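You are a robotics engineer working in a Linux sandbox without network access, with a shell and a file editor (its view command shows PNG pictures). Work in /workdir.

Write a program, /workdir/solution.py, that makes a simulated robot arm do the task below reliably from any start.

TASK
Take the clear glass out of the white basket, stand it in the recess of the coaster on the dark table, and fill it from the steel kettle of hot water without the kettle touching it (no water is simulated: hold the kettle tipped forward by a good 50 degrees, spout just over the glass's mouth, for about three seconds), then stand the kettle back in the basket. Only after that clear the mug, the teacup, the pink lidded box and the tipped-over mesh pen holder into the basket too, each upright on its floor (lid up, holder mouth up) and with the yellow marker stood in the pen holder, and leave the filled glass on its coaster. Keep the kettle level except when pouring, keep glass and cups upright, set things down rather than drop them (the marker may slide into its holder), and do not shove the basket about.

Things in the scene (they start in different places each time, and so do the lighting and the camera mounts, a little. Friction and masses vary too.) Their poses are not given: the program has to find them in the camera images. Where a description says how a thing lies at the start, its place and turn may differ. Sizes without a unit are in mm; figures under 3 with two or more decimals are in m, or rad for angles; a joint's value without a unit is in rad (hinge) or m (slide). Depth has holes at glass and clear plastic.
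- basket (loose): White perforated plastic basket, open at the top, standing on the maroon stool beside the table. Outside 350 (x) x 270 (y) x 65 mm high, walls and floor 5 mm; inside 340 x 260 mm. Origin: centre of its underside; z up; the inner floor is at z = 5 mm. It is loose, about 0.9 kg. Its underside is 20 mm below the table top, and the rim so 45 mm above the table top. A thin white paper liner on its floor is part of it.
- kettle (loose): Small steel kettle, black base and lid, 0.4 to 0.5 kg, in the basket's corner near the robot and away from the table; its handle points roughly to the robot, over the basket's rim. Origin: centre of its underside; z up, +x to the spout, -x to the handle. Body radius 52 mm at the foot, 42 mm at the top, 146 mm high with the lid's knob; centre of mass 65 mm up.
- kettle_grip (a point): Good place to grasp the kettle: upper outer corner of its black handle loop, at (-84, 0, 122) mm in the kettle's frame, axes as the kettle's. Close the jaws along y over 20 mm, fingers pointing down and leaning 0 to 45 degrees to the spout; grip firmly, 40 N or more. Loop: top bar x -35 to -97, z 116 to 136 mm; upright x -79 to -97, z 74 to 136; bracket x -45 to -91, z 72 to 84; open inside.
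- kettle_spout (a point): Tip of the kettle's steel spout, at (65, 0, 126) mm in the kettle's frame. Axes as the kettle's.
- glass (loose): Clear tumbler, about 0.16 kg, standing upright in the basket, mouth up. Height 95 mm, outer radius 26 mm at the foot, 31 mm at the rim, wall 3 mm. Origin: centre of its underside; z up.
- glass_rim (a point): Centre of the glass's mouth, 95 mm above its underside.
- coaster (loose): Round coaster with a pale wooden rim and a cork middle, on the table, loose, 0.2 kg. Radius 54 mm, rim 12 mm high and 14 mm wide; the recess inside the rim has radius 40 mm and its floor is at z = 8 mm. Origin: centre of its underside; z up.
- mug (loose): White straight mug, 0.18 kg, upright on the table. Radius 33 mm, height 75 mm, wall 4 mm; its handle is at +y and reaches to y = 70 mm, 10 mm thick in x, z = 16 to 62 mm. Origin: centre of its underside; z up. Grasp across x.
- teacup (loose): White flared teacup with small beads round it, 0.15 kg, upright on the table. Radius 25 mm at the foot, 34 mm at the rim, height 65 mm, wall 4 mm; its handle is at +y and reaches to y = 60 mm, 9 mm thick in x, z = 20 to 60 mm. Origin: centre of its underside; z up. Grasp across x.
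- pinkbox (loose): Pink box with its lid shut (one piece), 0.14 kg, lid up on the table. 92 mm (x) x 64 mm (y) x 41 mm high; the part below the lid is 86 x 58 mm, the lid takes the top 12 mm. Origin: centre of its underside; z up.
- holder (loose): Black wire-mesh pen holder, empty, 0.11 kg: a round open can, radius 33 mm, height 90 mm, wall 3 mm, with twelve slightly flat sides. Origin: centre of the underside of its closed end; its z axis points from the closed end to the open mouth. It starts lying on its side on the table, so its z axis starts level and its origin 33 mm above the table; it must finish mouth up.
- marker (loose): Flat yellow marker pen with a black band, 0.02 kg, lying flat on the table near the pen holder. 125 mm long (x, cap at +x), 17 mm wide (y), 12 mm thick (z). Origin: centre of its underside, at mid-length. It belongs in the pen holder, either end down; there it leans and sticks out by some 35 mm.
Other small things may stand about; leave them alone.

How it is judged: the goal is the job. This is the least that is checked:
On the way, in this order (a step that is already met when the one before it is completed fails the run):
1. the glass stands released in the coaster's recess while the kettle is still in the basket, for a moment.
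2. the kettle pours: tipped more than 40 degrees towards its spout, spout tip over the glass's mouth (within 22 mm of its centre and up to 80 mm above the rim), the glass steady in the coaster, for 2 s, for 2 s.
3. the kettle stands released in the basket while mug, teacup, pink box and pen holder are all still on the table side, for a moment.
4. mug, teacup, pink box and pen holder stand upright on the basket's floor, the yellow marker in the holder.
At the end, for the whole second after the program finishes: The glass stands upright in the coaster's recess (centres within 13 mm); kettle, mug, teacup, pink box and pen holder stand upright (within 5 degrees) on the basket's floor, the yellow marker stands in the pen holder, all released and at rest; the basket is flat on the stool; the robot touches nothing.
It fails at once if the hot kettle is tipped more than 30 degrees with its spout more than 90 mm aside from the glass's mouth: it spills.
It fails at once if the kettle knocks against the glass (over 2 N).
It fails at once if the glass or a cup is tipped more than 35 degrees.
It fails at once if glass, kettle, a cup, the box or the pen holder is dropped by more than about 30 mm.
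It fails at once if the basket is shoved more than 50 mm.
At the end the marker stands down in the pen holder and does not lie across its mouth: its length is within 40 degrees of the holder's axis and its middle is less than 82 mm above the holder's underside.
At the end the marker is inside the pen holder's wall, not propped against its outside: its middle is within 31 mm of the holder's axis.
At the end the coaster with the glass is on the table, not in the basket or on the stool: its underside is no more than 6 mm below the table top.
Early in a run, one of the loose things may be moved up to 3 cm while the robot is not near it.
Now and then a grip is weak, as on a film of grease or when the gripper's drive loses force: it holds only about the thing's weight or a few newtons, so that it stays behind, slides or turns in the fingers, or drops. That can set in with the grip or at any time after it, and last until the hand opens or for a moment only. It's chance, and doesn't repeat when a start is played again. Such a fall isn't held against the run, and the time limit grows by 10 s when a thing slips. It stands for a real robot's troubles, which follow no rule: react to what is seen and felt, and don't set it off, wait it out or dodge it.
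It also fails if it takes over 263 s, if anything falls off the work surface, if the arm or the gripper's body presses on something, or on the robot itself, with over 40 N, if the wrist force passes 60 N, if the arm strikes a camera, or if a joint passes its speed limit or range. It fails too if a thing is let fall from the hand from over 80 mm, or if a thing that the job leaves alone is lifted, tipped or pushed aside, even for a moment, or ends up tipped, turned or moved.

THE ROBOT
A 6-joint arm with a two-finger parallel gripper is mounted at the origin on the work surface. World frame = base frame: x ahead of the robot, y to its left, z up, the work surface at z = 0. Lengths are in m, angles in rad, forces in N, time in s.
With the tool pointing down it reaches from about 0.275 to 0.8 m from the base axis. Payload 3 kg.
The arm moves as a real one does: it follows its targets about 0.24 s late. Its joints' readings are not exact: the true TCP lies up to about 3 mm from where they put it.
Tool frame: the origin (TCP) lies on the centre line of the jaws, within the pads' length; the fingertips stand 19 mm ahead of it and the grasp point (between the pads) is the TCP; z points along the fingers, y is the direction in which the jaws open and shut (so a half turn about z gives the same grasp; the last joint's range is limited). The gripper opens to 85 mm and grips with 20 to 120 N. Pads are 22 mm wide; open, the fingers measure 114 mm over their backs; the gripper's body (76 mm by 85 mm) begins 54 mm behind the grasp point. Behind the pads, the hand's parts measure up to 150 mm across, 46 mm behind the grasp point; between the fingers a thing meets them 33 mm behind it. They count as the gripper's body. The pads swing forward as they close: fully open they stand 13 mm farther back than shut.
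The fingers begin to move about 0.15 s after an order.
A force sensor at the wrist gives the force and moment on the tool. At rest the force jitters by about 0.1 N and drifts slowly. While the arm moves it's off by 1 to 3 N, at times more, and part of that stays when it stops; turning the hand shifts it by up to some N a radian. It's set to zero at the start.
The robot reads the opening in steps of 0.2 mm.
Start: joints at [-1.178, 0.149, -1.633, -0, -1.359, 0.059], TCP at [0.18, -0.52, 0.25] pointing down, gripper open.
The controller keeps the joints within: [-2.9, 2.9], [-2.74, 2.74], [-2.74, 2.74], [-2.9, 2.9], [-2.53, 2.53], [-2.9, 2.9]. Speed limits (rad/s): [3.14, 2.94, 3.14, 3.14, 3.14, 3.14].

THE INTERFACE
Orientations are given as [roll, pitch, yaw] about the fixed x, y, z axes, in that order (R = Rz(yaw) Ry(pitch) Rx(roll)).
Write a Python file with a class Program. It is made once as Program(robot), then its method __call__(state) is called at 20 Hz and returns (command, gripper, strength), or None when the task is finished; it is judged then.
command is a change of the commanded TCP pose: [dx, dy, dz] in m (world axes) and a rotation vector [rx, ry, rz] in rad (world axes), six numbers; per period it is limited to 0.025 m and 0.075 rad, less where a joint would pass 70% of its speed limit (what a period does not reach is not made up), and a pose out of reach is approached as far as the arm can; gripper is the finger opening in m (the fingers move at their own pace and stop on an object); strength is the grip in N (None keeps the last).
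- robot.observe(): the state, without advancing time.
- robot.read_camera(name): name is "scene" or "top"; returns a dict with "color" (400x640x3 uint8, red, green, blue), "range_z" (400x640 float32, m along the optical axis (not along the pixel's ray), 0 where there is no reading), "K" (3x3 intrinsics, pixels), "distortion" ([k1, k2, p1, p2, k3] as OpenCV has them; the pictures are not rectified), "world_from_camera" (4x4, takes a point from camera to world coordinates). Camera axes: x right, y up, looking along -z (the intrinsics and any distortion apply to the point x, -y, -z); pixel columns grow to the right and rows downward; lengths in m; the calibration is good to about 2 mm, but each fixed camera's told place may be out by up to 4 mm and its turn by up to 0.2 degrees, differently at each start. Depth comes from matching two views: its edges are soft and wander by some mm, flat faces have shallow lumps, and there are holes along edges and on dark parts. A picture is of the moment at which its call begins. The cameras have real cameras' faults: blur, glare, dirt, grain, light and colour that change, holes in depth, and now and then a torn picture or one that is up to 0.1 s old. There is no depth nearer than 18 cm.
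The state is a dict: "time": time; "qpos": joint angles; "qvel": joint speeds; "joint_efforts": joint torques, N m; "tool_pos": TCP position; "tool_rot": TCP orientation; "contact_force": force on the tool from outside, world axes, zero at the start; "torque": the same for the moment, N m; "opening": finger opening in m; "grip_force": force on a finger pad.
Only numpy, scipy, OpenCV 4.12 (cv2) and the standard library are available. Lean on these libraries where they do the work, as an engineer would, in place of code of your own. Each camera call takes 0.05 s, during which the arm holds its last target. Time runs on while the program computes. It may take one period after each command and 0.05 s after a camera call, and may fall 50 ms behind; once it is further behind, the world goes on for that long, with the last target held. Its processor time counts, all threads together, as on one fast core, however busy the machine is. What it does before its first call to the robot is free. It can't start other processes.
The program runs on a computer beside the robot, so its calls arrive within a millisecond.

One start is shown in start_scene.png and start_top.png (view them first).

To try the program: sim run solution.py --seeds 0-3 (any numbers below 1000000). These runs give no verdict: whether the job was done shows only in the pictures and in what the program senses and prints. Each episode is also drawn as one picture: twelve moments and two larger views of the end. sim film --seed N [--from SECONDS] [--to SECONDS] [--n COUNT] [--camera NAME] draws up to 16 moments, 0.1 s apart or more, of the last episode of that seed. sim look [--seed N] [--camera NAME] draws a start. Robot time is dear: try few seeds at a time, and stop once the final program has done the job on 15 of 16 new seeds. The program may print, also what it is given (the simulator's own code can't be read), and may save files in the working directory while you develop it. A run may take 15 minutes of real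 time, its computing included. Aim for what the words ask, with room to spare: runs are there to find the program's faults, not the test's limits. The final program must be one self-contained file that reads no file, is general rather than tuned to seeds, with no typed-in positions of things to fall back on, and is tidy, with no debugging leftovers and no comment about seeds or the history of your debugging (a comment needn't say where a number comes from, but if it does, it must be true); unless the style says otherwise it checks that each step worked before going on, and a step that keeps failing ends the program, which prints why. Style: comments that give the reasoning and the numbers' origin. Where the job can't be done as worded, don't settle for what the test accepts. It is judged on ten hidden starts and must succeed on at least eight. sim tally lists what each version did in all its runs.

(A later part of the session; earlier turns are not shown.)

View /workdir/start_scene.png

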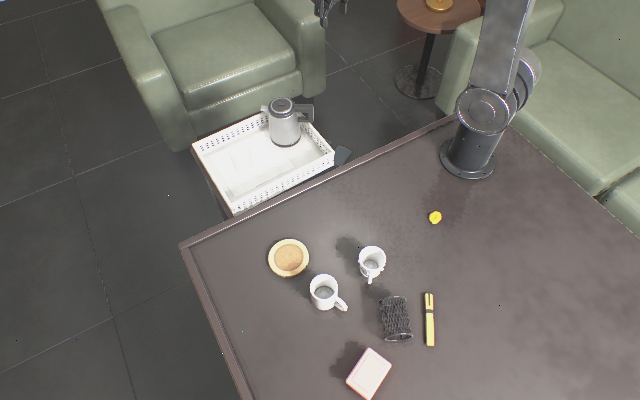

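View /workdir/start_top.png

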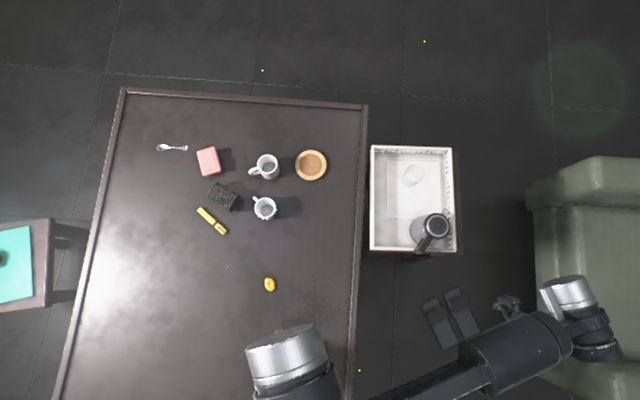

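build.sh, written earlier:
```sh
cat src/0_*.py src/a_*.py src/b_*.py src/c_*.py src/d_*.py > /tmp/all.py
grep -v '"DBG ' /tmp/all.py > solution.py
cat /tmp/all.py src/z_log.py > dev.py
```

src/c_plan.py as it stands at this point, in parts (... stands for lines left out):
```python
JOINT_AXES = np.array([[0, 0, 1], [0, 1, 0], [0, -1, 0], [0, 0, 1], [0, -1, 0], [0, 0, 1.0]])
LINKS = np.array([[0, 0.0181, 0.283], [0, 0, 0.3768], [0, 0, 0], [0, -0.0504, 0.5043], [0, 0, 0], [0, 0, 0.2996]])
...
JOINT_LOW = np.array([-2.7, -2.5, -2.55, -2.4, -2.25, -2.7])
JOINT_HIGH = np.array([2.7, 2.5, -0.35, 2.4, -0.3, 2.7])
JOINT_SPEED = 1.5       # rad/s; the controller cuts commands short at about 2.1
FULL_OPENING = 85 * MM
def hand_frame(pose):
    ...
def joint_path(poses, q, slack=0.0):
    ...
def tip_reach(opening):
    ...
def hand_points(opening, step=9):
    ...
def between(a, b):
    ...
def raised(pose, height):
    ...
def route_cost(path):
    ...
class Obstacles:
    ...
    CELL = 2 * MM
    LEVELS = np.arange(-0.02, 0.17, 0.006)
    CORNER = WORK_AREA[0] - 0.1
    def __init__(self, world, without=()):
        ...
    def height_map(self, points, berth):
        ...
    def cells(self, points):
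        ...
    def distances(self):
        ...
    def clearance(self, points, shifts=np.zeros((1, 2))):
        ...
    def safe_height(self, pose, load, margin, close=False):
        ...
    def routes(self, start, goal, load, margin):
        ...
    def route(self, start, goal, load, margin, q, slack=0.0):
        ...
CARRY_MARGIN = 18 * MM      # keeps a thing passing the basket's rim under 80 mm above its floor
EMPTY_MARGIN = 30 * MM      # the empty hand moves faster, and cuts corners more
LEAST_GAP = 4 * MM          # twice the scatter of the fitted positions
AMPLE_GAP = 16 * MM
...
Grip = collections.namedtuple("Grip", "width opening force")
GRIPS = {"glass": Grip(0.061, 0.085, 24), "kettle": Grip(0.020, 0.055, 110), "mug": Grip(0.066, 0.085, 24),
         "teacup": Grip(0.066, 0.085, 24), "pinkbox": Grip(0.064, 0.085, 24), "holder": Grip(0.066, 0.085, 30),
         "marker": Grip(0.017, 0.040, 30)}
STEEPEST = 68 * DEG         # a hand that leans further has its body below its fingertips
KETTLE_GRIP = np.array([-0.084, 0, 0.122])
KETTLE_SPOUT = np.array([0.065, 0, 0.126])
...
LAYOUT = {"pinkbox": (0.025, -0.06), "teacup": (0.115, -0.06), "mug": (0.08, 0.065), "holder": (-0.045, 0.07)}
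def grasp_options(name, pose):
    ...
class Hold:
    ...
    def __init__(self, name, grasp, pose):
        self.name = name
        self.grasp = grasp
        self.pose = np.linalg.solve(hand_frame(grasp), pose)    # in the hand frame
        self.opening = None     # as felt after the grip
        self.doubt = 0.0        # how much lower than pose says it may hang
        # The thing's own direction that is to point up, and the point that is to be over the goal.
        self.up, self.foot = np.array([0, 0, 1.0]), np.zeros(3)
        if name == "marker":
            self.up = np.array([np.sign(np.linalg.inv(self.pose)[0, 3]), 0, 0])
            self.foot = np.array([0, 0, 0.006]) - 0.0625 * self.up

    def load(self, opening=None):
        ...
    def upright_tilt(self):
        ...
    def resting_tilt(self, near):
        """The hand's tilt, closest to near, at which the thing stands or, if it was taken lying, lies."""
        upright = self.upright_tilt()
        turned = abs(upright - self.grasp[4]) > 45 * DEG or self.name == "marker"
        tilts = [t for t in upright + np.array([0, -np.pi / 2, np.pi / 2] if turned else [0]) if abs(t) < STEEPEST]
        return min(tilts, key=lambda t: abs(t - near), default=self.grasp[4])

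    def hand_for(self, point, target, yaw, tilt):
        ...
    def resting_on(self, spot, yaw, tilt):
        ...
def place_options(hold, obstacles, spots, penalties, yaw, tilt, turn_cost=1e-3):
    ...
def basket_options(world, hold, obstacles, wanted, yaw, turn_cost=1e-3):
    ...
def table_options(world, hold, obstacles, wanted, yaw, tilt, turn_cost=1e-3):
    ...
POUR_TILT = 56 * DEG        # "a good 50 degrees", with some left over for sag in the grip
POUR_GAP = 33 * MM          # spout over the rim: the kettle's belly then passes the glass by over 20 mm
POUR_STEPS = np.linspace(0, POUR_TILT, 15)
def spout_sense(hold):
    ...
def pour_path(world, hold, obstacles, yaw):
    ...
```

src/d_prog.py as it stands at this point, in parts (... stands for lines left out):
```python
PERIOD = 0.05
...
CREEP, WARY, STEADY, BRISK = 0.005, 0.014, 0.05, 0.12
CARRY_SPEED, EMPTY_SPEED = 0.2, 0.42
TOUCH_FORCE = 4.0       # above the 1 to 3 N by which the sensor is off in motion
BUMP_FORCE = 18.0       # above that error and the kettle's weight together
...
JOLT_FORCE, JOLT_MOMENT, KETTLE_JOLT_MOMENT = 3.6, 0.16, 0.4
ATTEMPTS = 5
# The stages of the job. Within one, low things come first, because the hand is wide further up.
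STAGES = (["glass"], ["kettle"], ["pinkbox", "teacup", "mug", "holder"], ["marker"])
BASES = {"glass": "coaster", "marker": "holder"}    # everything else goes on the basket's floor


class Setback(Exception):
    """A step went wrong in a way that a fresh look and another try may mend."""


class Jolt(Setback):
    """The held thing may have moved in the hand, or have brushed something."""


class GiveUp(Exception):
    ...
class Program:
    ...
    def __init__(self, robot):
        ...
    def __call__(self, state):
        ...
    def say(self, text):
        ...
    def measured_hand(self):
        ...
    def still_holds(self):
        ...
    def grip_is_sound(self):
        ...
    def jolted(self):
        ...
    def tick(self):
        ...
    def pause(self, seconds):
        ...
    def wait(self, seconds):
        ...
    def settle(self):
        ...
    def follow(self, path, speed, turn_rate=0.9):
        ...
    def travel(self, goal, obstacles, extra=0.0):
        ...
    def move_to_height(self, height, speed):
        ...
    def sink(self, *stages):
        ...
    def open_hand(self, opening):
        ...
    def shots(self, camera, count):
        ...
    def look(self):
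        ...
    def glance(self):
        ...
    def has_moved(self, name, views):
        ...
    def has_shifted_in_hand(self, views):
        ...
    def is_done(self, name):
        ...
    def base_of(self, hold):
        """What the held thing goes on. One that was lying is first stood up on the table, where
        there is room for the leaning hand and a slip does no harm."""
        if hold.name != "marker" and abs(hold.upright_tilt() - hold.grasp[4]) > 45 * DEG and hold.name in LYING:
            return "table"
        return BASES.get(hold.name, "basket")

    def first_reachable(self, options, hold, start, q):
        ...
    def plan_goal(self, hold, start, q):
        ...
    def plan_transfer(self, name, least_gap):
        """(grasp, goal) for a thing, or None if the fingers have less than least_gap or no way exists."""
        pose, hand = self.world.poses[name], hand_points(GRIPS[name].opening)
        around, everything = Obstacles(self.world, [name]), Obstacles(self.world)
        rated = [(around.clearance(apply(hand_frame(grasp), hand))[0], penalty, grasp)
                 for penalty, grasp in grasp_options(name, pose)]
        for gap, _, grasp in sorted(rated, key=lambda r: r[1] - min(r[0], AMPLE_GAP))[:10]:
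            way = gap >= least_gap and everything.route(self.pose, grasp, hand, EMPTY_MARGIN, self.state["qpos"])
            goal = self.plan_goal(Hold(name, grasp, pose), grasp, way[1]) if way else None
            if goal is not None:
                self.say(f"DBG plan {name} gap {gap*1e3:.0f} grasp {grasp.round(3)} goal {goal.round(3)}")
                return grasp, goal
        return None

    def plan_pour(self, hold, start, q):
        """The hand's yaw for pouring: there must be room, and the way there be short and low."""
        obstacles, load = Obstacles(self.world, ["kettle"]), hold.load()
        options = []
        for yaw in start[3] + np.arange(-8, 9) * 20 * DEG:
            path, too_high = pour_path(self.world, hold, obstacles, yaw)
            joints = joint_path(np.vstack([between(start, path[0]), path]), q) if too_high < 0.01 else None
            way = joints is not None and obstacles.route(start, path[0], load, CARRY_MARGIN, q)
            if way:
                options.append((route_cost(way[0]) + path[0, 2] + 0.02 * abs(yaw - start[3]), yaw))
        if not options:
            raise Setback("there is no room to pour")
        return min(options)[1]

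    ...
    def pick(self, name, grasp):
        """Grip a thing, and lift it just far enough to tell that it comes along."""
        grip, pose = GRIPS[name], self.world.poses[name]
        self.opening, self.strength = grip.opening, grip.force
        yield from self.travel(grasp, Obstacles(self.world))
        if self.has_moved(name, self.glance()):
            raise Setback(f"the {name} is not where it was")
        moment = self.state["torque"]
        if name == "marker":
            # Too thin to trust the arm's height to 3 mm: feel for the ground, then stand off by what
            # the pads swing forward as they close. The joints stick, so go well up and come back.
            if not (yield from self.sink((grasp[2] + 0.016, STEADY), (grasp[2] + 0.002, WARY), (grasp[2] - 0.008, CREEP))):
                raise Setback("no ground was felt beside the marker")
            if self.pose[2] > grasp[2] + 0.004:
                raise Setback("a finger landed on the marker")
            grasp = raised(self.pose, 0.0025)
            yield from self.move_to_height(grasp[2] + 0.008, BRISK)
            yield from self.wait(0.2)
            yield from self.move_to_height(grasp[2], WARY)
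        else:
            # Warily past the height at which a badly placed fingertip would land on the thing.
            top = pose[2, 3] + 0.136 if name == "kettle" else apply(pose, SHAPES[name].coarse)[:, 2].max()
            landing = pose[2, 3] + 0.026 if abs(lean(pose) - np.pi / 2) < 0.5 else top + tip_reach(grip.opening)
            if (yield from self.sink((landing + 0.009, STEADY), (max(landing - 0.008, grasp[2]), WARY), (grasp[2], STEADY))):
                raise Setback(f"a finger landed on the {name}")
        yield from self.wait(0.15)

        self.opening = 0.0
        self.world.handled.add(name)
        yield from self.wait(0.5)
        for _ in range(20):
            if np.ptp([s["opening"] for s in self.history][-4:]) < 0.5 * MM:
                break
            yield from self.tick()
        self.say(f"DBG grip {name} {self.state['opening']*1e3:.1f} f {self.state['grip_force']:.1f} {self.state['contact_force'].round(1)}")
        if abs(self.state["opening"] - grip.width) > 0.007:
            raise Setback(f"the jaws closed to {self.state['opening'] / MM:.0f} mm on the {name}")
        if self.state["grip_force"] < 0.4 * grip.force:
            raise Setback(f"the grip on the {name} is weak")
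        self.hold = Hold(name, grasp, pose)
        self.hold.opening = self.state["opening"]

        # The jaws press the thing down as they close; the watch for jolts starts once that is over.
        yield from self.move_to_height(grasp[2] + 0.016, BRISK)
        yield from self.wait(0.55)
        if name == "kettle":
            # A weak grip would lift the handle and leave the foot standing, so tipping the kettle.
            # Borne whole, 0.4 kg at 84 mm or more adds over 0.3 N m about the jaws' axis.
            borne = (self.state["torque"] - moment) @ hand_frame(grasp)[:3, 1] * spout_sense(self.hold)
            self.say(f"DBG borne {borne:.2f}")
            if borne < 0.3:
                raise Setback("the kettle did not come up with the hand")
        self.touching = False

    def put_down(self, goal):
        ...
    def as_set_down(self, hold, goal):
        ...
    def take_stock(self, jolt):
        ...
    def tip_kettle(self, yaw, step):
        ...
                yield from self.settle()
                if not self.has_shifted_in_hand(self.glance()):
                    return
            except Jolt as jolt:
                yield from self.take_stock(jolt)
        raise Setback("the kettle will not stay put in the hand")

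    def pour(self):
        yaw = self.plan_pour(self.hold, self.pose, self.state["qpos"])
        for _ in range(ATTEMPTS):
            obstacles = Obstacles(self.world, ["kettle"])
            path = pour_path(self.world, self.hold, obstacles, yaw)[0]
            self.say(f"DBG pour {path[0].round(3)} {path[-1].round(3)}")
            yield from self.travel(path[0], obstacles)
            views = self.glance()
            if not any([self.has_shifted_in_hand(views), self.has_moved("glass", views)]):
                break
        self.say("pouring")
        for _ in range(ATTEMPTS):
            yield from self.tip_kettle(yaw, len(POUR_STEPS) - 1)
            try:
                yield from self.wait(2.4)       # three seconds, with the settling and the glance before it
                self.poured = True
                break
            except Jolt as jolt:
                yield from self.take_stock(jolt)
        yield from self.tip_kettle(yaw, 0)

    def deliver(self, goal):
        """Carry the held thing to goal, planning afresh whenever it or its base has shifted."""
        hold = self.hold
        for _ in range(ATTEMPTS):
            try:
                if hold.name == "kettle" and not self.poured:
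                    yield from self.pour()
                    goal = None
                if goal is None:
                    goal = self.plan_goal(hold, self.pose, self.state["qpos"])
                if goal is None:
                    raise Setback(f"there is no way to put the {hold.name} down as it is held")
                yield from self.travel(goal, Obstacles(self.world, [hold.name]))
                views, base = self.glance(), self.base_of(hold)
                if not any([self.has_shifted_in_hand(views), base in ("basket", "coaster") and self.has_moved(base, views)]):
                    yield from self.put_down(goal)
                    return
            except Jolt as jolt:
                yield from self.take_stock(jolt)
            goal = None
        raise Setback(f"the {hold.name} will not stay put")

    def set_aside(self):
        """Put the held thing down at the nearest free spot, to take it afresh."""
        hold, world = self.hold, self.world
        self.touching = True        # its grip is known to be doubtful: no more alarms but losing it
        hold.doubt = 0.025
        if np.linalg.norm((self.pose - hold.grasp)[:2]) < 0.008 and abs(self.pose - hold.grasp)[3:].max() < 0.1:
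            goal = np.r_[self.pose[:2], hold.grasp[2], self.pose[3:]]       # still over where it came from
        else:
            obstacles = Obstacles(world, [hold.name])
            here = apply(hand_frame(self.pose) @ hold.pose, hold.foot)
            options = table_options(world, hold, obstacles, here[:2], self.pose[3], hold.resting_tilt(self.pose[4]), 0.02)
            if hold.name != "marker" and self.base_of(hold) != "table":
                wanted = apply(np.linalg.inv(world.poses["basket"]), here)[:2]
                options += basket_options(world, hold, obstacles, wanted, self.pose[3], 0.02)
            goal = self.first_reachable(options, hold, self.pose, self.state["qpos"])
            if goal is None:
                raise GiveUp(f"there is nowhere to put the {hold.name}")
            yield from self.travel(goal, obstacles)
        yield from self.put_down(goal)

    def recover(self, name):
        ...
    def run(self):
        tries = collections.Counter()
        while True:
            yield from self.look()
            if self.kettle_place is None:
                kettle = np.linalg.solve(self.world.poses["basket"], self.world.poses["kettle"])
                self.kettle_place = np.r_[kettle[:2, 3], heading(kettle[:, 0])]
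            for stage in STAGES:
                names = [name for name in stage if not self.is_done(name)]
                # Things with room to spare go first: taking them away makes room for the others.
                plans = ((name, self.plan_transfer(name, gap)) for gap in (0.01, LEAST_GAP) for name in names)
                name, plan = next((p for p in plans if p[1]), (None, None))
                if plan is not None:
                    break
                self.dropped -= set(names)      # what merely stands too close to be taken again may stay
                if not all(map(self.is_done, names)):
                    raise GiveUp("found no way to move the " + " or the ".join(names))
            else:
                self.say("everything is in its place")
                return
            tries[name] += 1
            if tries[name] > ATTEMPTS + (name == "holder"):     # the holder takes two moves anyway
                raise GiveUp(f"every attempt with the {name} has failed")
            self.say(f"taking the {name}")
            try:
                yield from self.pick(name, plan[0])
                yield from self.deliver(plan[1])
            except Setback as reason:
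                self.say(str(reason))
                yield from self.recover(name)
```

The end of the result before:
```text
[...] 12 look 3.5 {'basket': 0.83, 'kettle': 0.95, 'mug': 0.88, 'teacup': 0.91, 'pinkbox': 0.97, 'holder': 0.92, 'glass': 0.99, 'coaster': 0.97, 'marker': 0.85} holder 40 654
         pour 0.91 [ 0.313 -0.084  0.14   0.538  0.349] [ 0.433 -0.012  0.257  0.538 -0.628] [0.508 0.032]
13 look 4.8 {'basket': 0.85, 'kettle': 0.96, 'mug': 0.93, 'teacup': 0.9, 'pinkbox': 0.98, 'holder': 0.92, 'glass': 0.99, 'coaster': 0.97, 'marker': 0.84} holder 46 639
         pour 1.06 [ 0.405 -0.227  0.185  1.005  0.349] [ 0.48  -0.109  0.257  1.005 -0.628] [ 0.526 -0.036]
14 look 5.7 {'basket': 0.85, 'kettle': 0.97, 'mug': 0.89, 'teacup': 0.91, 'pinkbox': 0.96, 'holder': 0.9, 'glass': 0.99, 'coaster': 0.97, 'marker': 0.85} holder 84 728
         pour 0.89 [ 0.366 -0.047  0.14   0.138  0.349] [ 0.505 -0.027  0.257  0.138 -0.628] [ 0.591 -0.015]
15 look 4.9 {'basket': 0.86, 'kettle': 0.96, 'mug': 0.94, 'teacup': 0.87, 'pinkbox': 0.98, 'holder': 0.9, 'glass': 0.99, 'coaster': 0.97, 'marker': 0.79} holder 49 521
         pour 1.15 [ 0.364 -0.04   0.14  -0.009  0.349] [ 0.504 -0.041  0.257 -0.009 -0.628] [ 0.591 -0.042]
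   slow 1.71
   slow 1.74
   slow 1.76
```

```bash
cd /workdir; python3 - <<'E'
def rep(a,b):
    global s
    assert s.count(a)==1,(s.count(a),a)
    s=s.replace(a,b)
s=open('src/c_plan.py').read()
rep('''        turned = abs(upright - self.grasp[4]) > 45 * DEG or self.name == "marker"
        tilts = [t for t in upright + np.array([0, -np.pi / 2, np.pi / 2] if turned else [0]) if abs(t) < STEEPEST]
        return min(tilts, key=lambda t: abs(t - near), default=self.grasp[4])
''','''        tilts = upright + np.array([0, -np.pi / 2, np.pi / 2] if self.was_lying else [0])
        return min(tilts[abs(tilts) < STEEPEST], key=lambda t: abs(t - near), default=np.sign(upright) * STEEPEST)
''')
rep('''        self.opening = None     # as''','''        self.was_lying = name == "marker" or lean(pose) > 45 * DEG
        self.opening = None     # as''')
open('src/c_plan.py','w').write(s)
s=open('src/d_prog.py').read()
rep('''hold.name != "marker" and abs(hold.upright_tilt() - hold.grasp[4]) > 45 * DEG and hold.name in LYING:''','''hold.was_lying and hold.name != "marker":''')
rep('''            if hold.name != "marker" and self.base_of(hold) != "table":''','''            if not hold.was_lying:''')
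rep('''        """(grasp, goal) for a thing, or None if the fingers have less than least_gap or no way exists."""''','''        """The Plan for a thing, or None if the fingers have less than least_gap or no way exists."""''')
rep('''            goal = self.plan_goal(Hold(name, grasp, pose), grasp, way[1]) if way else None
            if goal is not None:
                self.say(f"DBG plan {name} gap {gap*1e3:.0f} grasp {grasp.round(3)} goal {goal.round(3)}")
                return grasp, goal
''','''            hold = Hold(name, grasp, pose)
            goal = self.plan_goal(hold, grasp, way[1]) if way else None
            if goal is None:
                continue
            self.say(f"DBG plan {name} gap {gap*1e3:.0f} grasp {grasp.round(3)} goal {goal.round(3)}")
            if name != "kettle" or self.poured:
                return Plan(grasp, goal, None)
            pour_yaw = self.plan_pour(hold, grasp, way[1])
            if pour_yaw is not None:
                return Plan(grasp, goal, pour_yaw)
''')
rep('''        """The hand's yaw for pouring: there must be room, and the way there be short and low."""''','''        """The hand's yaw for pouring, or None: there must be room, and the way there be short and low."""''')
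rep('''        if not options:
            raise Setback("there is no room to pour")
        return min(options)[1]''','''        return min(options)[1] if options else None''')
rep('''    def pour(self):
        yaw = self.plan_pour(self.hold, self.pose, self.state["qpos"])
''','''    def pour(self, yaw):
''')
rep('''    def deliver(self, goal):
        """Carry the held thing to goal, planning afresh whenever it or its base has shifted."""
        hold = self.hold
''','''    def deliver(self, plan):
        """Carry the held thing to its goal, planning afresh whenever it or its base has shifted."""
        hold, goal = self.hold, plan.goal
''')
rep('''                    yield from self.pour()
                    goal = None
''','''                    as_gripped = hold.pose
                    yield from self.pour(plan.pour_yaw)
                    goal = goal if hold.pose is as_gripped else None
''')
rep("plan[0])","plan.grasp)");rep("self.deliver(plan[1])","self.deliver(plan)")
rep('''

class Setback(''','''
Plan = collections.namedtuple("Plan", "grasp goal pour_yaw")


class Setback(''')
open('src/d_prog.py','w').write(s)
E
sh build.sh; time sim run dev.py --seeds 1-4
```

```text
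seed 1: ran (178.83 s, 11.68 s of it while the program computed)
  peaks (forces smoothed over 0.04 s; joint_speed as a share of its limit): {'wrist_N': 21.95, 'joint_speed': 0.48}
  printed:
    log 729461_223075
      3.0 s  DBG coaster [490. -18.] 0;
      3.8 s  DBG plan glass gap 55 grasp [ 0.583 -0.287  0.058 -0.519  0.   ] goal [ 0.49  -0.018  0.081 -0.519  0.   ]
      3.8 s  taking the glass
      6.3 s  DBG moved? glass vis 0.88 q 1.00 1.00 shift 0.5
     10.4 s  DBG grip glass 59.6 f 26.2 [ 2.   2.  12.9]
     14.2 s  DBG moved? coaster vis 0.65 q 0.41 0.94 shift 21.5
     14.2 s  the coaster has moved by 22 mm
     15.4 s  DBG moved? coaster vis 0.65 q 0.95 0.95 shift 0.2
     18.2 s  DBG put glass dz 0.6 f [-0.6 -1.1  9.7]
     21.8 s  DBG glass [482. -37.] 0; coaster [481. -38.] 0;
     22.5 s  DBG plan kettle gap 243 grasp [ 0.379 -0.335  0.107 -0.711  0.349] goal [ 0.378 -0.321  0.107 -0.711  0.349]
     22.5 s  taking the kettle
     25.3 s  DBG moved? kettle vis 0.92 q 0.96 0.96 shift 1.2
     28.5 s  DBG grip kettle 18.1 f 106.4 [-1.2  2.1  9.9]
     29.4 s  DBG borne 0.70
     29.4 s  DBG pour [ 0.366 -0.232  0.185  1.034  0.349] [ 0.438 -0.112  0.257  1.034 -0.628]
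     33.3 s  DBG inhand kettle vis 0.90 q 0.96 0.98 turn 0.1 shift 7.1
     33.3 s  DBG moved? glass vis 1.00 q 1.00 1.00 shift 0.0
     33.3 s  pouring
     36.5 s  DBG inhand kettle vis 0.31 q 0.87 0.95 turn 7.4 shift 23.9
     36.5 s  the kettle has shifted in the hand by up to 24 mm
     37.9 s  DBG inhand kettle vis 0.01 q 0.90 0.91 turn 3.0 shift 9.8
     43.7 s  DBG inhand kettle vis 0.92 q 0.94 0.98 turn 6.8 shift 16.5
     46.9 s  the kettle stirred in the hand
     47.5 s  DBG inhand kettle vis 0.76 q 0.84 0.98 turn 9.1 shift 26.1
     47.5 s  the kettle has shifted in the hand by up to 26 mm
     49.5 s  DBG inhand kettle vis 0.82 q 0.98 0.98 turn 0.2 shift 1.3
     49.5 s  DBG moved? basket vis 0.94 q 0.86 0.87 shift 1.7
     53.4 s  DBG put kettle dz 1.6 f [0.1 1.2 1.8]
     56.2 s  DBG kettle [ 441. -374.] 0; glass [482. -37.] 0; coaster [481. -38.] 0;
     56.9 s  DBG plan pinkbox gap 66 grasp [ 0.51   0.149  0.028 -0.726  0.   ] goal [ 0.581 -0.382  0.013 -1.249  0.   ]
     56.9 s  taking the pinkbox
     60.5 s  DBG moved? pinkbox vis 0.35 q 0.97 0.97 shift 0.8
     63.7 s  DBG grip pinkbox 63.7 f 27.5 [ 0.3  0.2 14.6]
     68.7 s  DBG moved? basket vis 0.76 q 0.80 0.81 shift 1.2
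     71.8 s  DBG put pinkbox dz 1.2 f [-0.4  1.6  7.4]
     75.3 s  DBG kettle [ 441. -374.] 0; pinkbox [ 582. -382.] 0; glass [482. -37.] 0; coaster [481. -38.] 0;
     75.9 s  DBG plan teacup gap 121 grasp [0.671 0.169 0.043 0.886 0.   ] goal [ 0.657 -0.38   0.028  0.624  0.   ]
     75.9 s  taking the teacup
     79.7 s  DBG moved? teacup vis 0.49 q 0.82 0.84 shift 1.2
     82.9 s  DBG grip teacup 65.2 f 26.2 [ 0.8  3.9 11.7]
     87.6 s  DBG moved? basket vis 0.86 q 0.81 0.81 shift 0.2
     91.2 s  DBG put teacup dz 1.2 f [-0.7  2.4  4.2]
     94.4 s  DBG kettle [ 441. -375.] 0; teacup [ 655. -374.] 0; pinkbox [ 582. -382.] 0; glass [482. -37.] 0; coaster [481. -38.] 0;
     95.1 s  DBG plan mug gap 44 grasp [ 0.57   0.375  0.053 -0.44   0.   ] goal [ 0.618 -0.256  0.038  0.869  0.   ]
     95.1 s  taking the mug
    102.6 s  DBG grip mug 64.1 f 29.5 [ 0.1 -0.7 16.9]
    107.9 s  DBG moved? basket vis 0.75 q 0.82 0.83 shift 0.9
    111.7 s  DBG put mug dz 1.3 f [-1.7  1.4  5.6]
    115.1 s  DBG kettle [ 441. -375.] 0; mug [ 616. -251.] 0; teacup [ 654. -374.] 0; pinkbox [ 581. -382.] 0; glass [482. -37.] 0; coaster [482. -37.] 0;
    115.8 s  DBG plan holder gap 324 grasp [ 0.467  0.368  0.037  0.722 -0.785] goal [0.438 0.343 0.076 0.983 0.785]
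    115.8 s  taking the holder
    120.0 s  DBG moved? holder vis 0.67 q 0.93 0.93 shift 0.5
    123.1 s  DBG grip holder 65.4 f 36.0 [-0.6  3.4 10.1]
    129.4 s  DBG put holder dz 1.3 f [-2.7  3.4 14.3]
    133.5 s  DBG kettle [ 441. -375.] 0; mug [ 616. -250.] 0; teacup [ 655. -373.] 0; pinkbox [ 583. -383.] 0; holder [434. 347.] 0; glass [482. -37.] 0; coaster [481. -37.] 0;
    134.2 s  DBG plan holder gap 287 grasp [0.434 0.347 0.068 0.76  0.   ] goal [ 0.493 -0.255  0.053  1.022  0.   ]
    134.2 s  taking the holder
    138.1 s  DBG moved? holder vis 0.69 q 0.76 0.78 shift 0.4
    141.2 s  DBG grip holder 67.4 f 32.2 [-1.4  2.7 22.3]
    146.5 s  DBG moved? basket vis 0.85 q 0.83 0.84 shift 1.9
    150.2 s  DBG put holder dz 1.3 f [-2.   3.   8.7]
    153.8 s  DBG kettle [ 441. -375.] 0; mug [ 616. -250.] 0; teacup [ 655. -373.] 0; pinkbox [ 582. -383.] 0; holder [ 492. -250.] 0; glass [482. -37.] 0; coaster [481. -37.] 0;
    154.6 s  DBG plan marker gap 267 grasp [ 0.319  0.407  0.021  1.426 -0.698] goal [ 0.477 -0.248  0.104 -0.145  0.873]
    154.6 s  taking the marker
    158.7 s  DBG moved? marker vis 0.64 q 0.83 0.83 shift 0.3
    164.4 s  DBG grip marker 15.8 f 32.7 [-0.5  3.1  6.2]
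    170.2 s  DBG inhand marker vis 1.00 q 0.68 0.73 turn 1.4 shift 2.7
    173.4 s  DBG put marker dz 0.0 f [-0.4  1.3  0.7]
    176.8 s  DBG kettle [ 442. -375.] 0; mug [ 616. -250.] 0; teacup [ 655. -373.] 0; pinkbox [ 582. -383.] 0; holder [ 492. -250.] 0; glass [482. -37.] 0; coaster [481. -37.] 0; marker [ 486. -246.] 90;
    177.5 s  everything is in its place
seed 2: ran (173.66 s, 10.36 s of it while the program computed)
  peaks (forces smoothed over 0.04 s; joint_speed as a share of its limit): {'wrist_N': 21.61, 'joint_speed': 0.48}
  printed:
    log 747482_223080
      2.6 s  DBG coaster [607.   0.] 0;
      3.2 s  DBG plan glass gap 68 grasp [ 0.596 -0.309  0.058 -0.457  0.   ] goal [ 0.607  0.     0.081 -0.457  0.   ]
      3.2 s  taking the glass
      5.7 s  DBG moved? glass vis 0.88 q 0.99 1.00 shift 1.0
      9.9 s  DBG grip glass 61.4 f 24.5 [-0.7  1.3 15.6]
     13.7 s  DBG moved? coaster vis 0.59 q 0.95 0.95 shift 1.1
     16.5 s  DBG put glass dz 1.0 f [-1.1 -2.   6.9]
     20.4 s  DBG glass [607.   0.] 0; coaster [606.  -0.] 0;
     21.1 s  DBG plan kettle gap 296 grasp [ 0.389 -0.3    0.107 -1.006  0.349] goal [ 0.388 -0.301  0.107 -0.995  0.349]
     21.1 s  taking the kettle
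     23.9 s  DBG moved? kettle vis 0.87 q 0.97 0.97 shift 0.4
     27.1 s  DBG grip kettle 18.3 f 106.8 [-1.9  1.1  8.5]
     28.0 s  DBG borne 0.65
     28.0 s  DBG pour [ 0.397 -0.086  0.14   0.39   0.349] [ 0.527 -0.033  0.257  0.39  -0.628]
     31.6 s  DBG inhand kettle vis 0.89 q 0.97 0.98 turn 0.3 shift 3.1
     31.6 s  DBG moved? glass vis 1.00 q 1.00 1.00 shift 0.8
     31.6 s  pouring
     35.2 s  DBG inhand kettle vis 0.36 q 0.97 0.98 turn 1.9 shift 4.9
     41.0 s  DBG inhand kettle vis 0.88 q 0.97 0.98 turn 0.3 shift 4.9
     44.3 s  DBG inhand kettle vis 0.73 q 0.98 0.98 turn 2.7 shift 4.9
     44.3 s  DBG moved? basket vis 0.93 q 0.85 0.86 shift 1.5
     48.4 s  DBG put kettle dz 1.0 f [-1.9  1.6  5.8]
     51.1 s  DBG kettle [ 434. -372.] 0; glass [607.   0.] 0; coaster [606.  -0.] 0;
     51.7 s  DBG plan pinkbox gap 61 grasp [0.505 0.134 0.028 0.469 0.   ] goal [ 0.562 -0.377  0.013  0.731  0.   ]
     51.7 s  taking the pinkbox
     55.2 s  DBG moved? pinkbox vis 0.65 q 0.94 0.95 shift 1.9
     58.3 s  DBG grip pinkbox 63.7 f 27.1 [-1.2  2.6 10.8]
     63.2 s  DBG moved? basket vis 0.77 q 0.87 0.88 shift 2.5
     66.2 s  DBG put pinkbox dz 1.3 f [-1.4  1.7  5.4]
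     69.6 s  DBG kettle [ 434. -372.] 0; glass [607.   0.] 0; coaster [606.  -0.] 0; pinkbox [ 560. -374.] 0;
     70.3 s  DBG plan teacup gap 35 grasp [ 0.648  0.304  0.043 -0.895  0.   ] goal [ 0.656 -0.344  0.028 -0.371  0.   ]
     70.3 s  taking the teacup
     77.9 s  DBG grip teacup 65.4 f 25.3 [ 1.6  1.5 16.2]
     83.5 s  DBG moved? basket vis 0.82 q 0.87 0.87 shift 2.1
     87.1 s  DBG put teacup dz 1.3 f [-1.3  1.5  6.1]
     90.2 s  DBG kettle [ 434. -372.] 0; teacup [ 657. -340.] 0; glass [607.   0.] 0; coaster [606.  -0.] 0; pinkbox [ 561. -372.] 0;
     91.0 s  DBG plan mug gap 70 grasp [ 0.623  0.152  0.053 -1.187  0.   ] goal [ 0.586 -0.267  0.038 -0.925  0.   ]
     91.0 s  taking the mug
     94.7 s  DBG moved? mug vis 0.67 q 0.92 0.94 shift 1.1
     98.3 s  DBG grip mug 64.1 f 31.0 [0.1 0.9 9.2]
    103.6 s  DBG moved? basket vis 0.76 q 0.84 0.85 shift 1.7
    107.3 s  DBG put mug dz 1.1 f [-1.4  1.7  5.5]
    110.5 s  DBG kettle [ 434. -372.] 0; mug [ 583. -265.] 0; teacup [ 657. -341.] 0; glass [607.   0.] 0; coaster [606.  -0.] 0; pinkbox [ 561. -372.] 0;
    111.2 s  DBG plan holder gap 342 grasp [ 0.516  0.403  0.037  1.047 -0.785] goal [0.439 0.341 0.076 1.047 0.785]
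    111.2 s  taking the holder
    115.5 s  DBG moved? holder vis 0.75 q 0.92 0.93 shift 0.3
    118.7 s  DBG grip holder 65.4 f 35.9 [-0.6  0.2  1.8]
    124.7 s  DBG put holder dz 2.4 f [-0.2  2.6 21.8]
    128.8 s  DBG kettle [ 434. -372.] 0; mug [ 583. -266.] 0; teacup [ 658. -341.] 0; holder [438. 345.] 0; glass [607.   0.] 0; coaster [606.  -0.] 0; pinkbox [ 561. -372.] 0;
    129.5 s  DBG plan holder gap 272 grasp [0.438 0.345 0.068 0.571 0.   ] goal [ 0.502 -0.268  0.053  0.571  0.   ]
    129.5 s  taking the holder
    133.4 s  DBG moved? holder vis 0.79 q 0.75 0.81 shift 1.9
    136.6 s  DBG grip holder 65.8 f 34.9 [-0.6 -0.4 19.6]
    141.5 s  DBG moved? basket vis 0.86 q 0.88 0.88 shift 1.6
    145.7 s  DBG put holder dz 1.2 f [-1.9  1.8  8.7]
    149.0 s  DBG kettle [ 434. -372.] 0; mug [ 584. -265.] 0; teacup [ 658. -341.] 0; holder [ 503. -266.] 0; glass [607.   0.] 0; coaster [606.  -0.] 0; pinkbox [ 561. -372.] 0;
    149.8 s  DBG plan marker gap 203 grasp [ 0.347  0.332  0.021  1.15  -0.698] goal [ 0.494 -0.254  0.104 -0.944  0.873]
    149.8 s  taking the marker
    153.8 s  DBG moved? marker vis 0.57 q 0.83 0.83 shift 1.3
    159.4 s  DBG grip marker 15.8 f 32.7 [-0.   1.4  6.4]
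    164.9 s  DBG inhand marker vis 0.88 q 0.70 0.70 turn 0.2 shift 0.4
    168.2 s  DBG put marker dz 0.0 f [-0.1  0.3  0.4]
    171.7 s  DBG kettle [ 434. -372.] 0; mug [ 583. -265.] 0; teacup [ 657. -341.] 0; holder [ 503. -266.] 0; glass [607.   0.] 0; coaster [606.   0.] 0; marker [ 500. -260.] 92; pinkbox [ 561. -371.] 0;
    172.4 s  everything is in its place
seed 3: ran (182.42 s, 11.18 s of it while the program computed)
  peaks (forces smoothed over 0.04 s; joint_speed as a share of its limit): {'wrist_N': 21.81, 'joint_speed': 0.48}
  printed:
    log 746055_223081
      2.8 s  DBG coaster [516.  11.] 0;
      3.5 s  DBG plan glass gap 60 grasp [ 0.58  -0.317  0.058 -0.517  0.   ] goal [ 0.516  0.011  0.081 -0.517  0.   ]
      3.5 s  taking the glass
      5.9 s  DBG moved? glass vis 0.91 q 1.00 1.00 shift 0.1
     10.1 s  DBG grip glass 61.4 f 24.4 [-1.4  0.9 18.2]
     14.0 s  DBG moved? coaster vis 0.64 q 0.42 0.95 shift 20.3
     14.0 s  the coaster has moved by 20 mm
     15.0 s  DBG moved? coaster vis 0.64 q 0.95 0.96 shift 0.2
     17.8 s  DBG put glass dz 0.8 f [-1.  -2.2  8.3]
     21.6 s  DBG glass [496.  11.] 0; coaster [495.  11.] 0;
     22.3 s  DBG plan kettle gap 294 grasp [ 0.367 -0.33   0.107 -0.819  0.349] goal [ 0.367 -0.33   0.107 -0.825  0.349]
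     22.3 s  taking the kettle
     25.0 s  DBG moved? kettle vis 0.91 q 0.98 0.98 shift 1.8
     28.2 s  DBG grip kettle 18.3 f 106.8 [-3.6  2.1 12.5]
     29.1 s  DBG borne 0.67
     29.1 s  DBG pour [ 0.306 -0.113  0.14   0.577  0.349] [ 0.423 -0.036  0.257  0.577 -0.628]
     32.8 s  DBG inhand kettle vis 0.90 q 0.97 0.97 turn 0.8 shift 4.1
     32.8 s  DBG moved? glass vis 1.00 q 1.00 1.00 shift 0.7
     32.8 s  pouring
     36.4 s  DBG inhand kettle vis 0.00 q 0.45 0.89 turn 3.5 shift 17.9
     36.4 s  the kettle has shifted in the hand by up to 18 mm
     37.6 s  DBG inhand kettle vis 0.00 q 0.00 0.00 turn 10.9 shift 35.2
     43.4 s  DBG inhand kettle vis 0.90 q 0.93 0.97 turn 6.0 shift 18.3
     43.4 s  the kettle has shifted in the hand by up to 18 mm
     44.8 s  DBG inhand kettle vis 0.91 q 0.97 0.97 turn 0.1 shift 0.4
     48.6 s  DBG inhand kettle vis 0.79 q 0.94 0.96 turn 2.2 shift 9.1
     48.6 s  DBG moved? basket vis 0.94 q 0.89 0.89 shift 1.1
     52.1 s  DBG put kettle dz 4.7 f [-2.9  2.6  6.9]
     54.7 s  DBG kettle [ 425. -391.] 0; glass [496.  11.] 0; coaster [495.  11.] 0;
     55.4 s  DBG plan pinkbox gap 44 grasp [ 0.47   0.14   0.028 -0.574  0.   ] goal [ 0.562 -0.392  0.013 -1.098  0.   ]
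     55.4 s  taking the pinkbox
     59.1 s  DBG moved? pinkbox vis 0.43 q 0.95 0.95 shift 0.0
     63.0 s  DBG grip pinkbox 63.7 f 27.2 [-0.7  0.6 14.5]
     70.2 s  DBG moved? basket vis 0.79 q 0.86 0.86 shift 0.7
     73.2 s  DBG put pinkbox dz 1.3 f [-0.7  1.6  6.1]
     76.6 s  DBG kettle [ 425. -391.] 0; pinkbox [ 563. -390.] 0; glass [496.  11.] 0; coaster [495.  11.] 0;
     77.3 s  DBG plan teacup gap 16 grasp [ 0.568  0.39   0.043 -0.237  0.   ] goal [ 0.64  -0.353  0.028  0.025  0.   ]
     77.3 s  taking the teacup
     84.9 s  DBG grip teacup 65.0 f 30.8 [-0.   0.3  0.1]
     90.9 s  DBG moved? basket vis 0.80 q 0.87 0.87 shift 0.5
     94.1 s  DBG put teacup dz 0.8 f [-1.2  0.8  2.2]
     97.1 s  DBG kettle [ 425. -391.] 0; teacup [ 640. -349.] 0; pinkbox [ 563. -390.] 0; glass [496.  11.] 0; coaster [495.  11.] 0;
     97.8 s  DBG plan mug gap 86 grasp [0.647 0.249 0.053 1.327 0.   ] goal [ 0.566 -0.253  0.038 -1.814  0.   ]
     97.8 s  taking the mug
    101.9 s  DBG moved? mug vis 0.50 q 0.86 0.91 shift 2.3
    105.1 s  DBG grip mug 64.1 f 30.3 [-0.8  1.8 11.5]
    110.6 s  DBG moved? basket vis 0.76 q 0.86 0.87 shift 0.9
    114.0 s  DBG put mug dz 3.6 f [-0.9  2.1  7.4]
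    117.2 s  DBG kettle [ 425. -391.] 0; mug [ 566. -249.] 0; teacup [ 640. -349.] 0; pinkbox [ 563. -390.] 0; glass [496.  11.] 0; coaster [495.  11.] 0;
    118.0 s  DBG plan holder gap 18 grasp [ 0.494  0.34   0.037  1.037 -0.785] goal [0.459 0.274 0.076 1.037 0.785]
    118.0 s  taking the holder
    122.1 s  DBG moved? holder vis 0.69 q 0.93 0.93 shift 0.0
    125.5 s  DBG grip holder 65.4 f 34.6 [-0.5 -0.2  1.7]
    133.9 s  DBG put holder dz 3.0 f [ 1.5  1.6 10. ]
    138.1 s  DBG kettle [ 425. -391.] 0; mug [ 566. -249.] 0; teacup [ 640. -349.] 0; pinkbox [ 563. -390.] 0; holder [458. 279.] 0; glass [496.  11.] 0; coaster [495.  11.] 0;
    138.8 s  DBG plan holder gap 166 grasp [0.458 0.279 0.068 0.649 0.   ] goal [ 0.483 -0.259  0.053  0.911  0.   ]
    138.8 s  taking the holder
    142.5 s  DBG moved? holder vis 0.79 q 0.78 0.78 shift 0.5
    145.8 s  DBG grip holder 66.8 f 31.9 [-0.1  1.8 21.7]
    150.7 s  DBG moved? basket vis 0.89 q 0.86 0.87 shift 1.0
    154.3 s  DBG put holder dz 1.3 f [-2.2  1.6  8. ]
    157.8 s  DBG kettle [ 425. -391.] 0; mug [ 565. -249.] 0; teacup [ 640. -349.] 0; pinkbox [ 563. -390.] 0; holder [ 483. -255.] 0; glass [496.  11.] 0; coaster [495.  11.] 0;
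    158.6 s  DBG plan marker gap 241 grasp [ 0.38   0.351  0.021  1.023 -0.698] goal [ 0.468 -0.258  0.104  0.237  0.873]
    158.6 s  taking the marker
    162.6 s  DBG moved? marker vis 0.54 q 0.81 0.82 shift 1.4
    168.2 s  DBG grip marker 15.8 f 32.6 [0.6 1.4 6.5]
    173.7 s  DBG inhand marker vis 1.00 q 0.80 0.81 turn 0.2 shift 0.3
    176.9 s  DBG put marker dz 0.0 f [-0.3  0.5 -0.1]
    180.4 s  DBG kettle [ 425. -391.] 0; mug [ 565. -249.] 0; teacup [ 640. -349.] 0; pinkbox [ 563. -390.] 0; holder [ 483. -255.] 0; glass [496.  11.] 0; coaster [495.  11.] 0; marker [ 483. -245.] 91;
    181.1 s  everything is in its place
seed 4: ran (197.6 s, 13.2 s of it while the program computed)
  peaks (forces smoothed over 0.04 s; joint_speed as a share of its limit): {'wrist_N': 23.81, 'joint_speed': 0.49}
  printed:
    log 743840_223081
      2.9 s  DBG coaster [594.  77.] 0;
      3.6 s  DBG plan glass gap 63 grasp [ 0.616 -0.301  0.058 -0.494  0.   ] goal [ 0.594  0.077  0.081 -0.494  0.   ]
      3.6 s  taking the glass
      6.2 s  DBG moved? glass vis 0.91 q 1.00 1.00 shift 0.4
     10.3 s  DBG grip glass 59.8 f 25.4 [ 0.7  1.4 10.6]
     14.6 s  DBG moved? coaster vis 0.60 q 0.66 0.96 shift 18.0
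     14.6 s  the coaster has moved by 18 mm
     15.7 s  DBG moved? coaster vis 0.60 q 0.95 0.95 shift 0.0
     18.6 s  DBG put glass dz 0.7 f [-0.4  0.8  6.7]
     22.6 s  DBG glass [583.  91.] 0; coaster [584.  92.] 0;
     23.2 s  DBG plan kettle gap 367 grasp [ 0.405 -0.315  0.107 -0.853  0.349] goal [ 0.405 -0.315  0.107 -0.853  0.349]
     23.2 s  taking the kettle
     26.1 s  DBG moved? kettle vis 0.89 q 0.97 0.97 shift 1.3
     29.4 s  DBG grip kettle 18.3 f 106.8 [-4.1  3.4 16.2]
     30.3 s  DBG borne 0.66
     30.3 s  DBG pour [ 0.441 -0.086  0.14   0.892  0.349] [ 0.529  0.023  0.257  0.892 -0.628]
     33.5 s  DBG inhand kettle vis 0.91 q 0.96 0.97 turn 0.2 shift 3.1
     33.5 s  DBG moved? glass vis 1.00 q 0.99 1.00 shift 0.4
     33.5 s  pouring
     37.0 s  DBG inhand kettle vis 0.00 q 0.00 0.30 turn 30.7 shift 97.3
     37.0 s  the kettle has shifted in the hand by up to 97 mm
     39.6 s  DBG inhand kettle vis 0.69 q 0.57 0.96 turn 30.2 shift 97.4
     39.6 s  the kettle has shifted in the hand by up to 97 mm
     42.5 s  DBG inhand kettle vis 0.00 q 0.00 0.01 turn 19.2 shift 62.8
     48.3 s  DBG inhand kettle vis 0.91 q 0.97 0.97 turn 0.5 shift 4.0
     52.4 s  DBG inhand kettle vis 0.76 q 0.96 0.98 turn 1.6 shift 6.5
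     52.4 s  DBG moved? basket vis 0.94 q 0.88 0.88 shift 0.8
     54.9 s  DBG put kettle dz 4.4 f [1.3 0.9 3.5]
     57.6 s  DBG kettle [ 460. -379.] 0; glass [584.  94.] 0; coaster [584.  92.] 0;
     58.4 s  DBG plan teacup gap 23 grasp [ 0.604  0.218  0.043 -0.85   0.   ] goal [ 0.672 -0.387  0.028 -0.326  0.   ]
     58.4 s  taking the teacup
     62.3 s  DBG moved? teacup vis 0.40 q 0.89 0.89 shift 0.1
     67.0 s  DBG grip teacup 67.2 f 22.7 [ 0.3 -0.6 23.9]
     73.7 s  DBG moved? basket vis 0.91 q 0.83 0.84 shift 0.5
     77.4 s  DBG put teacup dz 1.8 f [-0.5  0.7  4.5]
     80.5 s  DBG kettle [ 460. -379.] 0; teacup [ 674. -386.] 0; glass [584.  93.] 0; coaster [584.  93.] 0;
     81.2 s  DBG plan pinkbox gap 23 grasp [0.63  0.319 0.028 0.182 0.   ] goal [ 0.573 -0.322  0.013 -0.08   0.   ]
     81.2 s  taking the pinkbox
     85.7 s  DBG moved? pinkbox vis 0.34 q 0.97 0.98 shift 1.0
     88.7 s  DBG grip pinkbox 63.7 f 27.2 [ 1.8  1.6 12. ]
     94.4 s  DBG moved? basket vis 0.78 q 0.85 0.85 shift 0.2
     97.5 s  DBG put pinkbox dz 0.9 f [-0.3  0.9  6.5]
    100.8 s  DBG kettle [ 459. -379.] 0; teacup [ 674. -386.] 0; pinkbox [ 574. -322.] 0; glass [584.  94.] 0; coaster [585.  93.] 0;
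    101.5 s  DBG plan mug gap 70 grasp [0.441 0.2   0.053 0.657 0.   ] goal [ 0.662 -0.261  0.038 -1.7    0.   ]
    101.5 s  taking the mug
    105.3 s  DBG moved? mug vis 0.94 q 0.94 0.95 shift 0.8
    108.5 s  DBG grip mug 64.3 f 27.4 [ 0.6  0.4 15.6]
    113.7 s  DBG moved? basket vis 0.72 q 0.83 0.84 shift 1.5
    117.4 s  DBG put mug dz 1.5 f [-1.6 -0.3  5.6]
    120.8 s  DBG kettle [ 460. -379.] 0; mug [ 658. -265.] 0; teacup [ 674. -386.] 0; pinkbox [ 574. -322.] 0; glass [584.  93.] 0; coaster [585.  93.] 0;
    121.5 s  DBG plan holder gap 241 grasp [ 0.555  0.408  0.037  0.971 -0.663] goal [0.469 0.308 0.076 0.971 0.908]
    121.5 s  taking the holder
    126.0 s  DBG moved? holder vis 0.75 q 0.90 0.91 shift 1.4
    129.1 s  DBG grip holder 65.4 f 33.6 [ 1.5  0.3 11.3]
    135.7 s  DBG put holder dz 0.5 f [ 3.3  1.3 12.4]
    139.8 s  DBG kettle [ 459. -379.] 0; mug [ 658. -265.] 0; teacup [ 674. -386.] 0; pinkbox [ 574. -322.] 0; holder [466. 312.] 0; glass [584.  93.] 0; coaster [584.  93.] 0;
    140.6 s  DBG plan holder gap 139 grasp [0.466 0.312 0.068 0.619 0.   ] goal [ 0.494 -0.256  0.053  0.881  0.   ]
    140.6 s  taking the holder
    144.5 s  DBG moved? holder vis 0.74 q 0.73 0.78 shift 3.4
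    147.8 s  DBG grip holder 66.0 f 2.7 [ 1.2 -0.3 -0.1]
    147.8 s  the grip on the holder is weak
    152.5 s  DBG kettle [ 460. -379.] 0; mug [ 658. -265.] 0; teacup [ 674. -386.] 0; pinkbox [ 574. -322.] 0; glass [584.  93.] 0; coaster [584.  93.] 0; holder [467. 313.] 0;
    153.4 s  DBG plan holder gap 140 grasp [0.467 0.313 0.068 0.55  0.   ] goal [ 0.494 -0.256  0.053  0.812  0.   ]
    153.4 s  taking the holder
    157.4 s  DBG moved? holder vis 0.72 q 0.76 0.77 shift 2.3
    160.6 s  DBG grip holder 66.2 f 33.3 [-0.1  0.2 19.5]
    165.5 s  DBG moved? basket vis 0.88 q 0.88 0.89 shift 1.6
    169.2 s  DBG put holder dz 1.2 f [-0.5  1.3  9.5]
    172.7 s  DBG kettle [ 460. -379.] 0; mug [ 658. -265.] 0; teacup [ 674. -386.] 0; pinkbox [ 574. -322.] 0; glass [584.  93.] 0; coaster [584.  93.] 0; holder [ 494. -252.] 0;
    173.5 s  DBG plan marker gap 218 grasp [ 0.429  0.367  0.021  1.251 -0.698] goal [ 0.487 -0.239  0.104 -1.105  0.873]
    173.5 s  taking the marker
    177.4 s  DBG moved? marker vis 0.52 q 0.81 0.82 shift 0.9
    183.2 s  DBG grip marker 15.8 f 32.6 [1.7 1.2 6.1]
    188.8 s  DBG inhand marker vis 0.68 q 0.48 0.48 turn 5.5 shift 10.7
    192.1 s  DBG put marker dz 0.0 f [ 0.1  0.4 -0.1]
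    195.6 s  DBG kettle [ 459. -379.] 0; mug [ 658. -265.] 0; teacup [ 674. -386.] 0; pinkbox [ 574. -322.] 0; glass [584.  94.] 0; coaster [584.  93.] 0; marker [ 488. -249.] 89; holder [ 494. -252.] 0;
    196.3 s  everything is in its place
seed 1 drawn, picture: /workdir/pics/film_24_1.png
seed 2 drawn, picture: /workdir/pics/film_24_2.png
seed 3 drawn, picture: /workdir/pics/film_24_3.png
seed 4 drawn, picture: /workdir/pics/film_24_4.png
4 run

real	11m18.950s
user	0m0.068s
sys	0m0.009s
```

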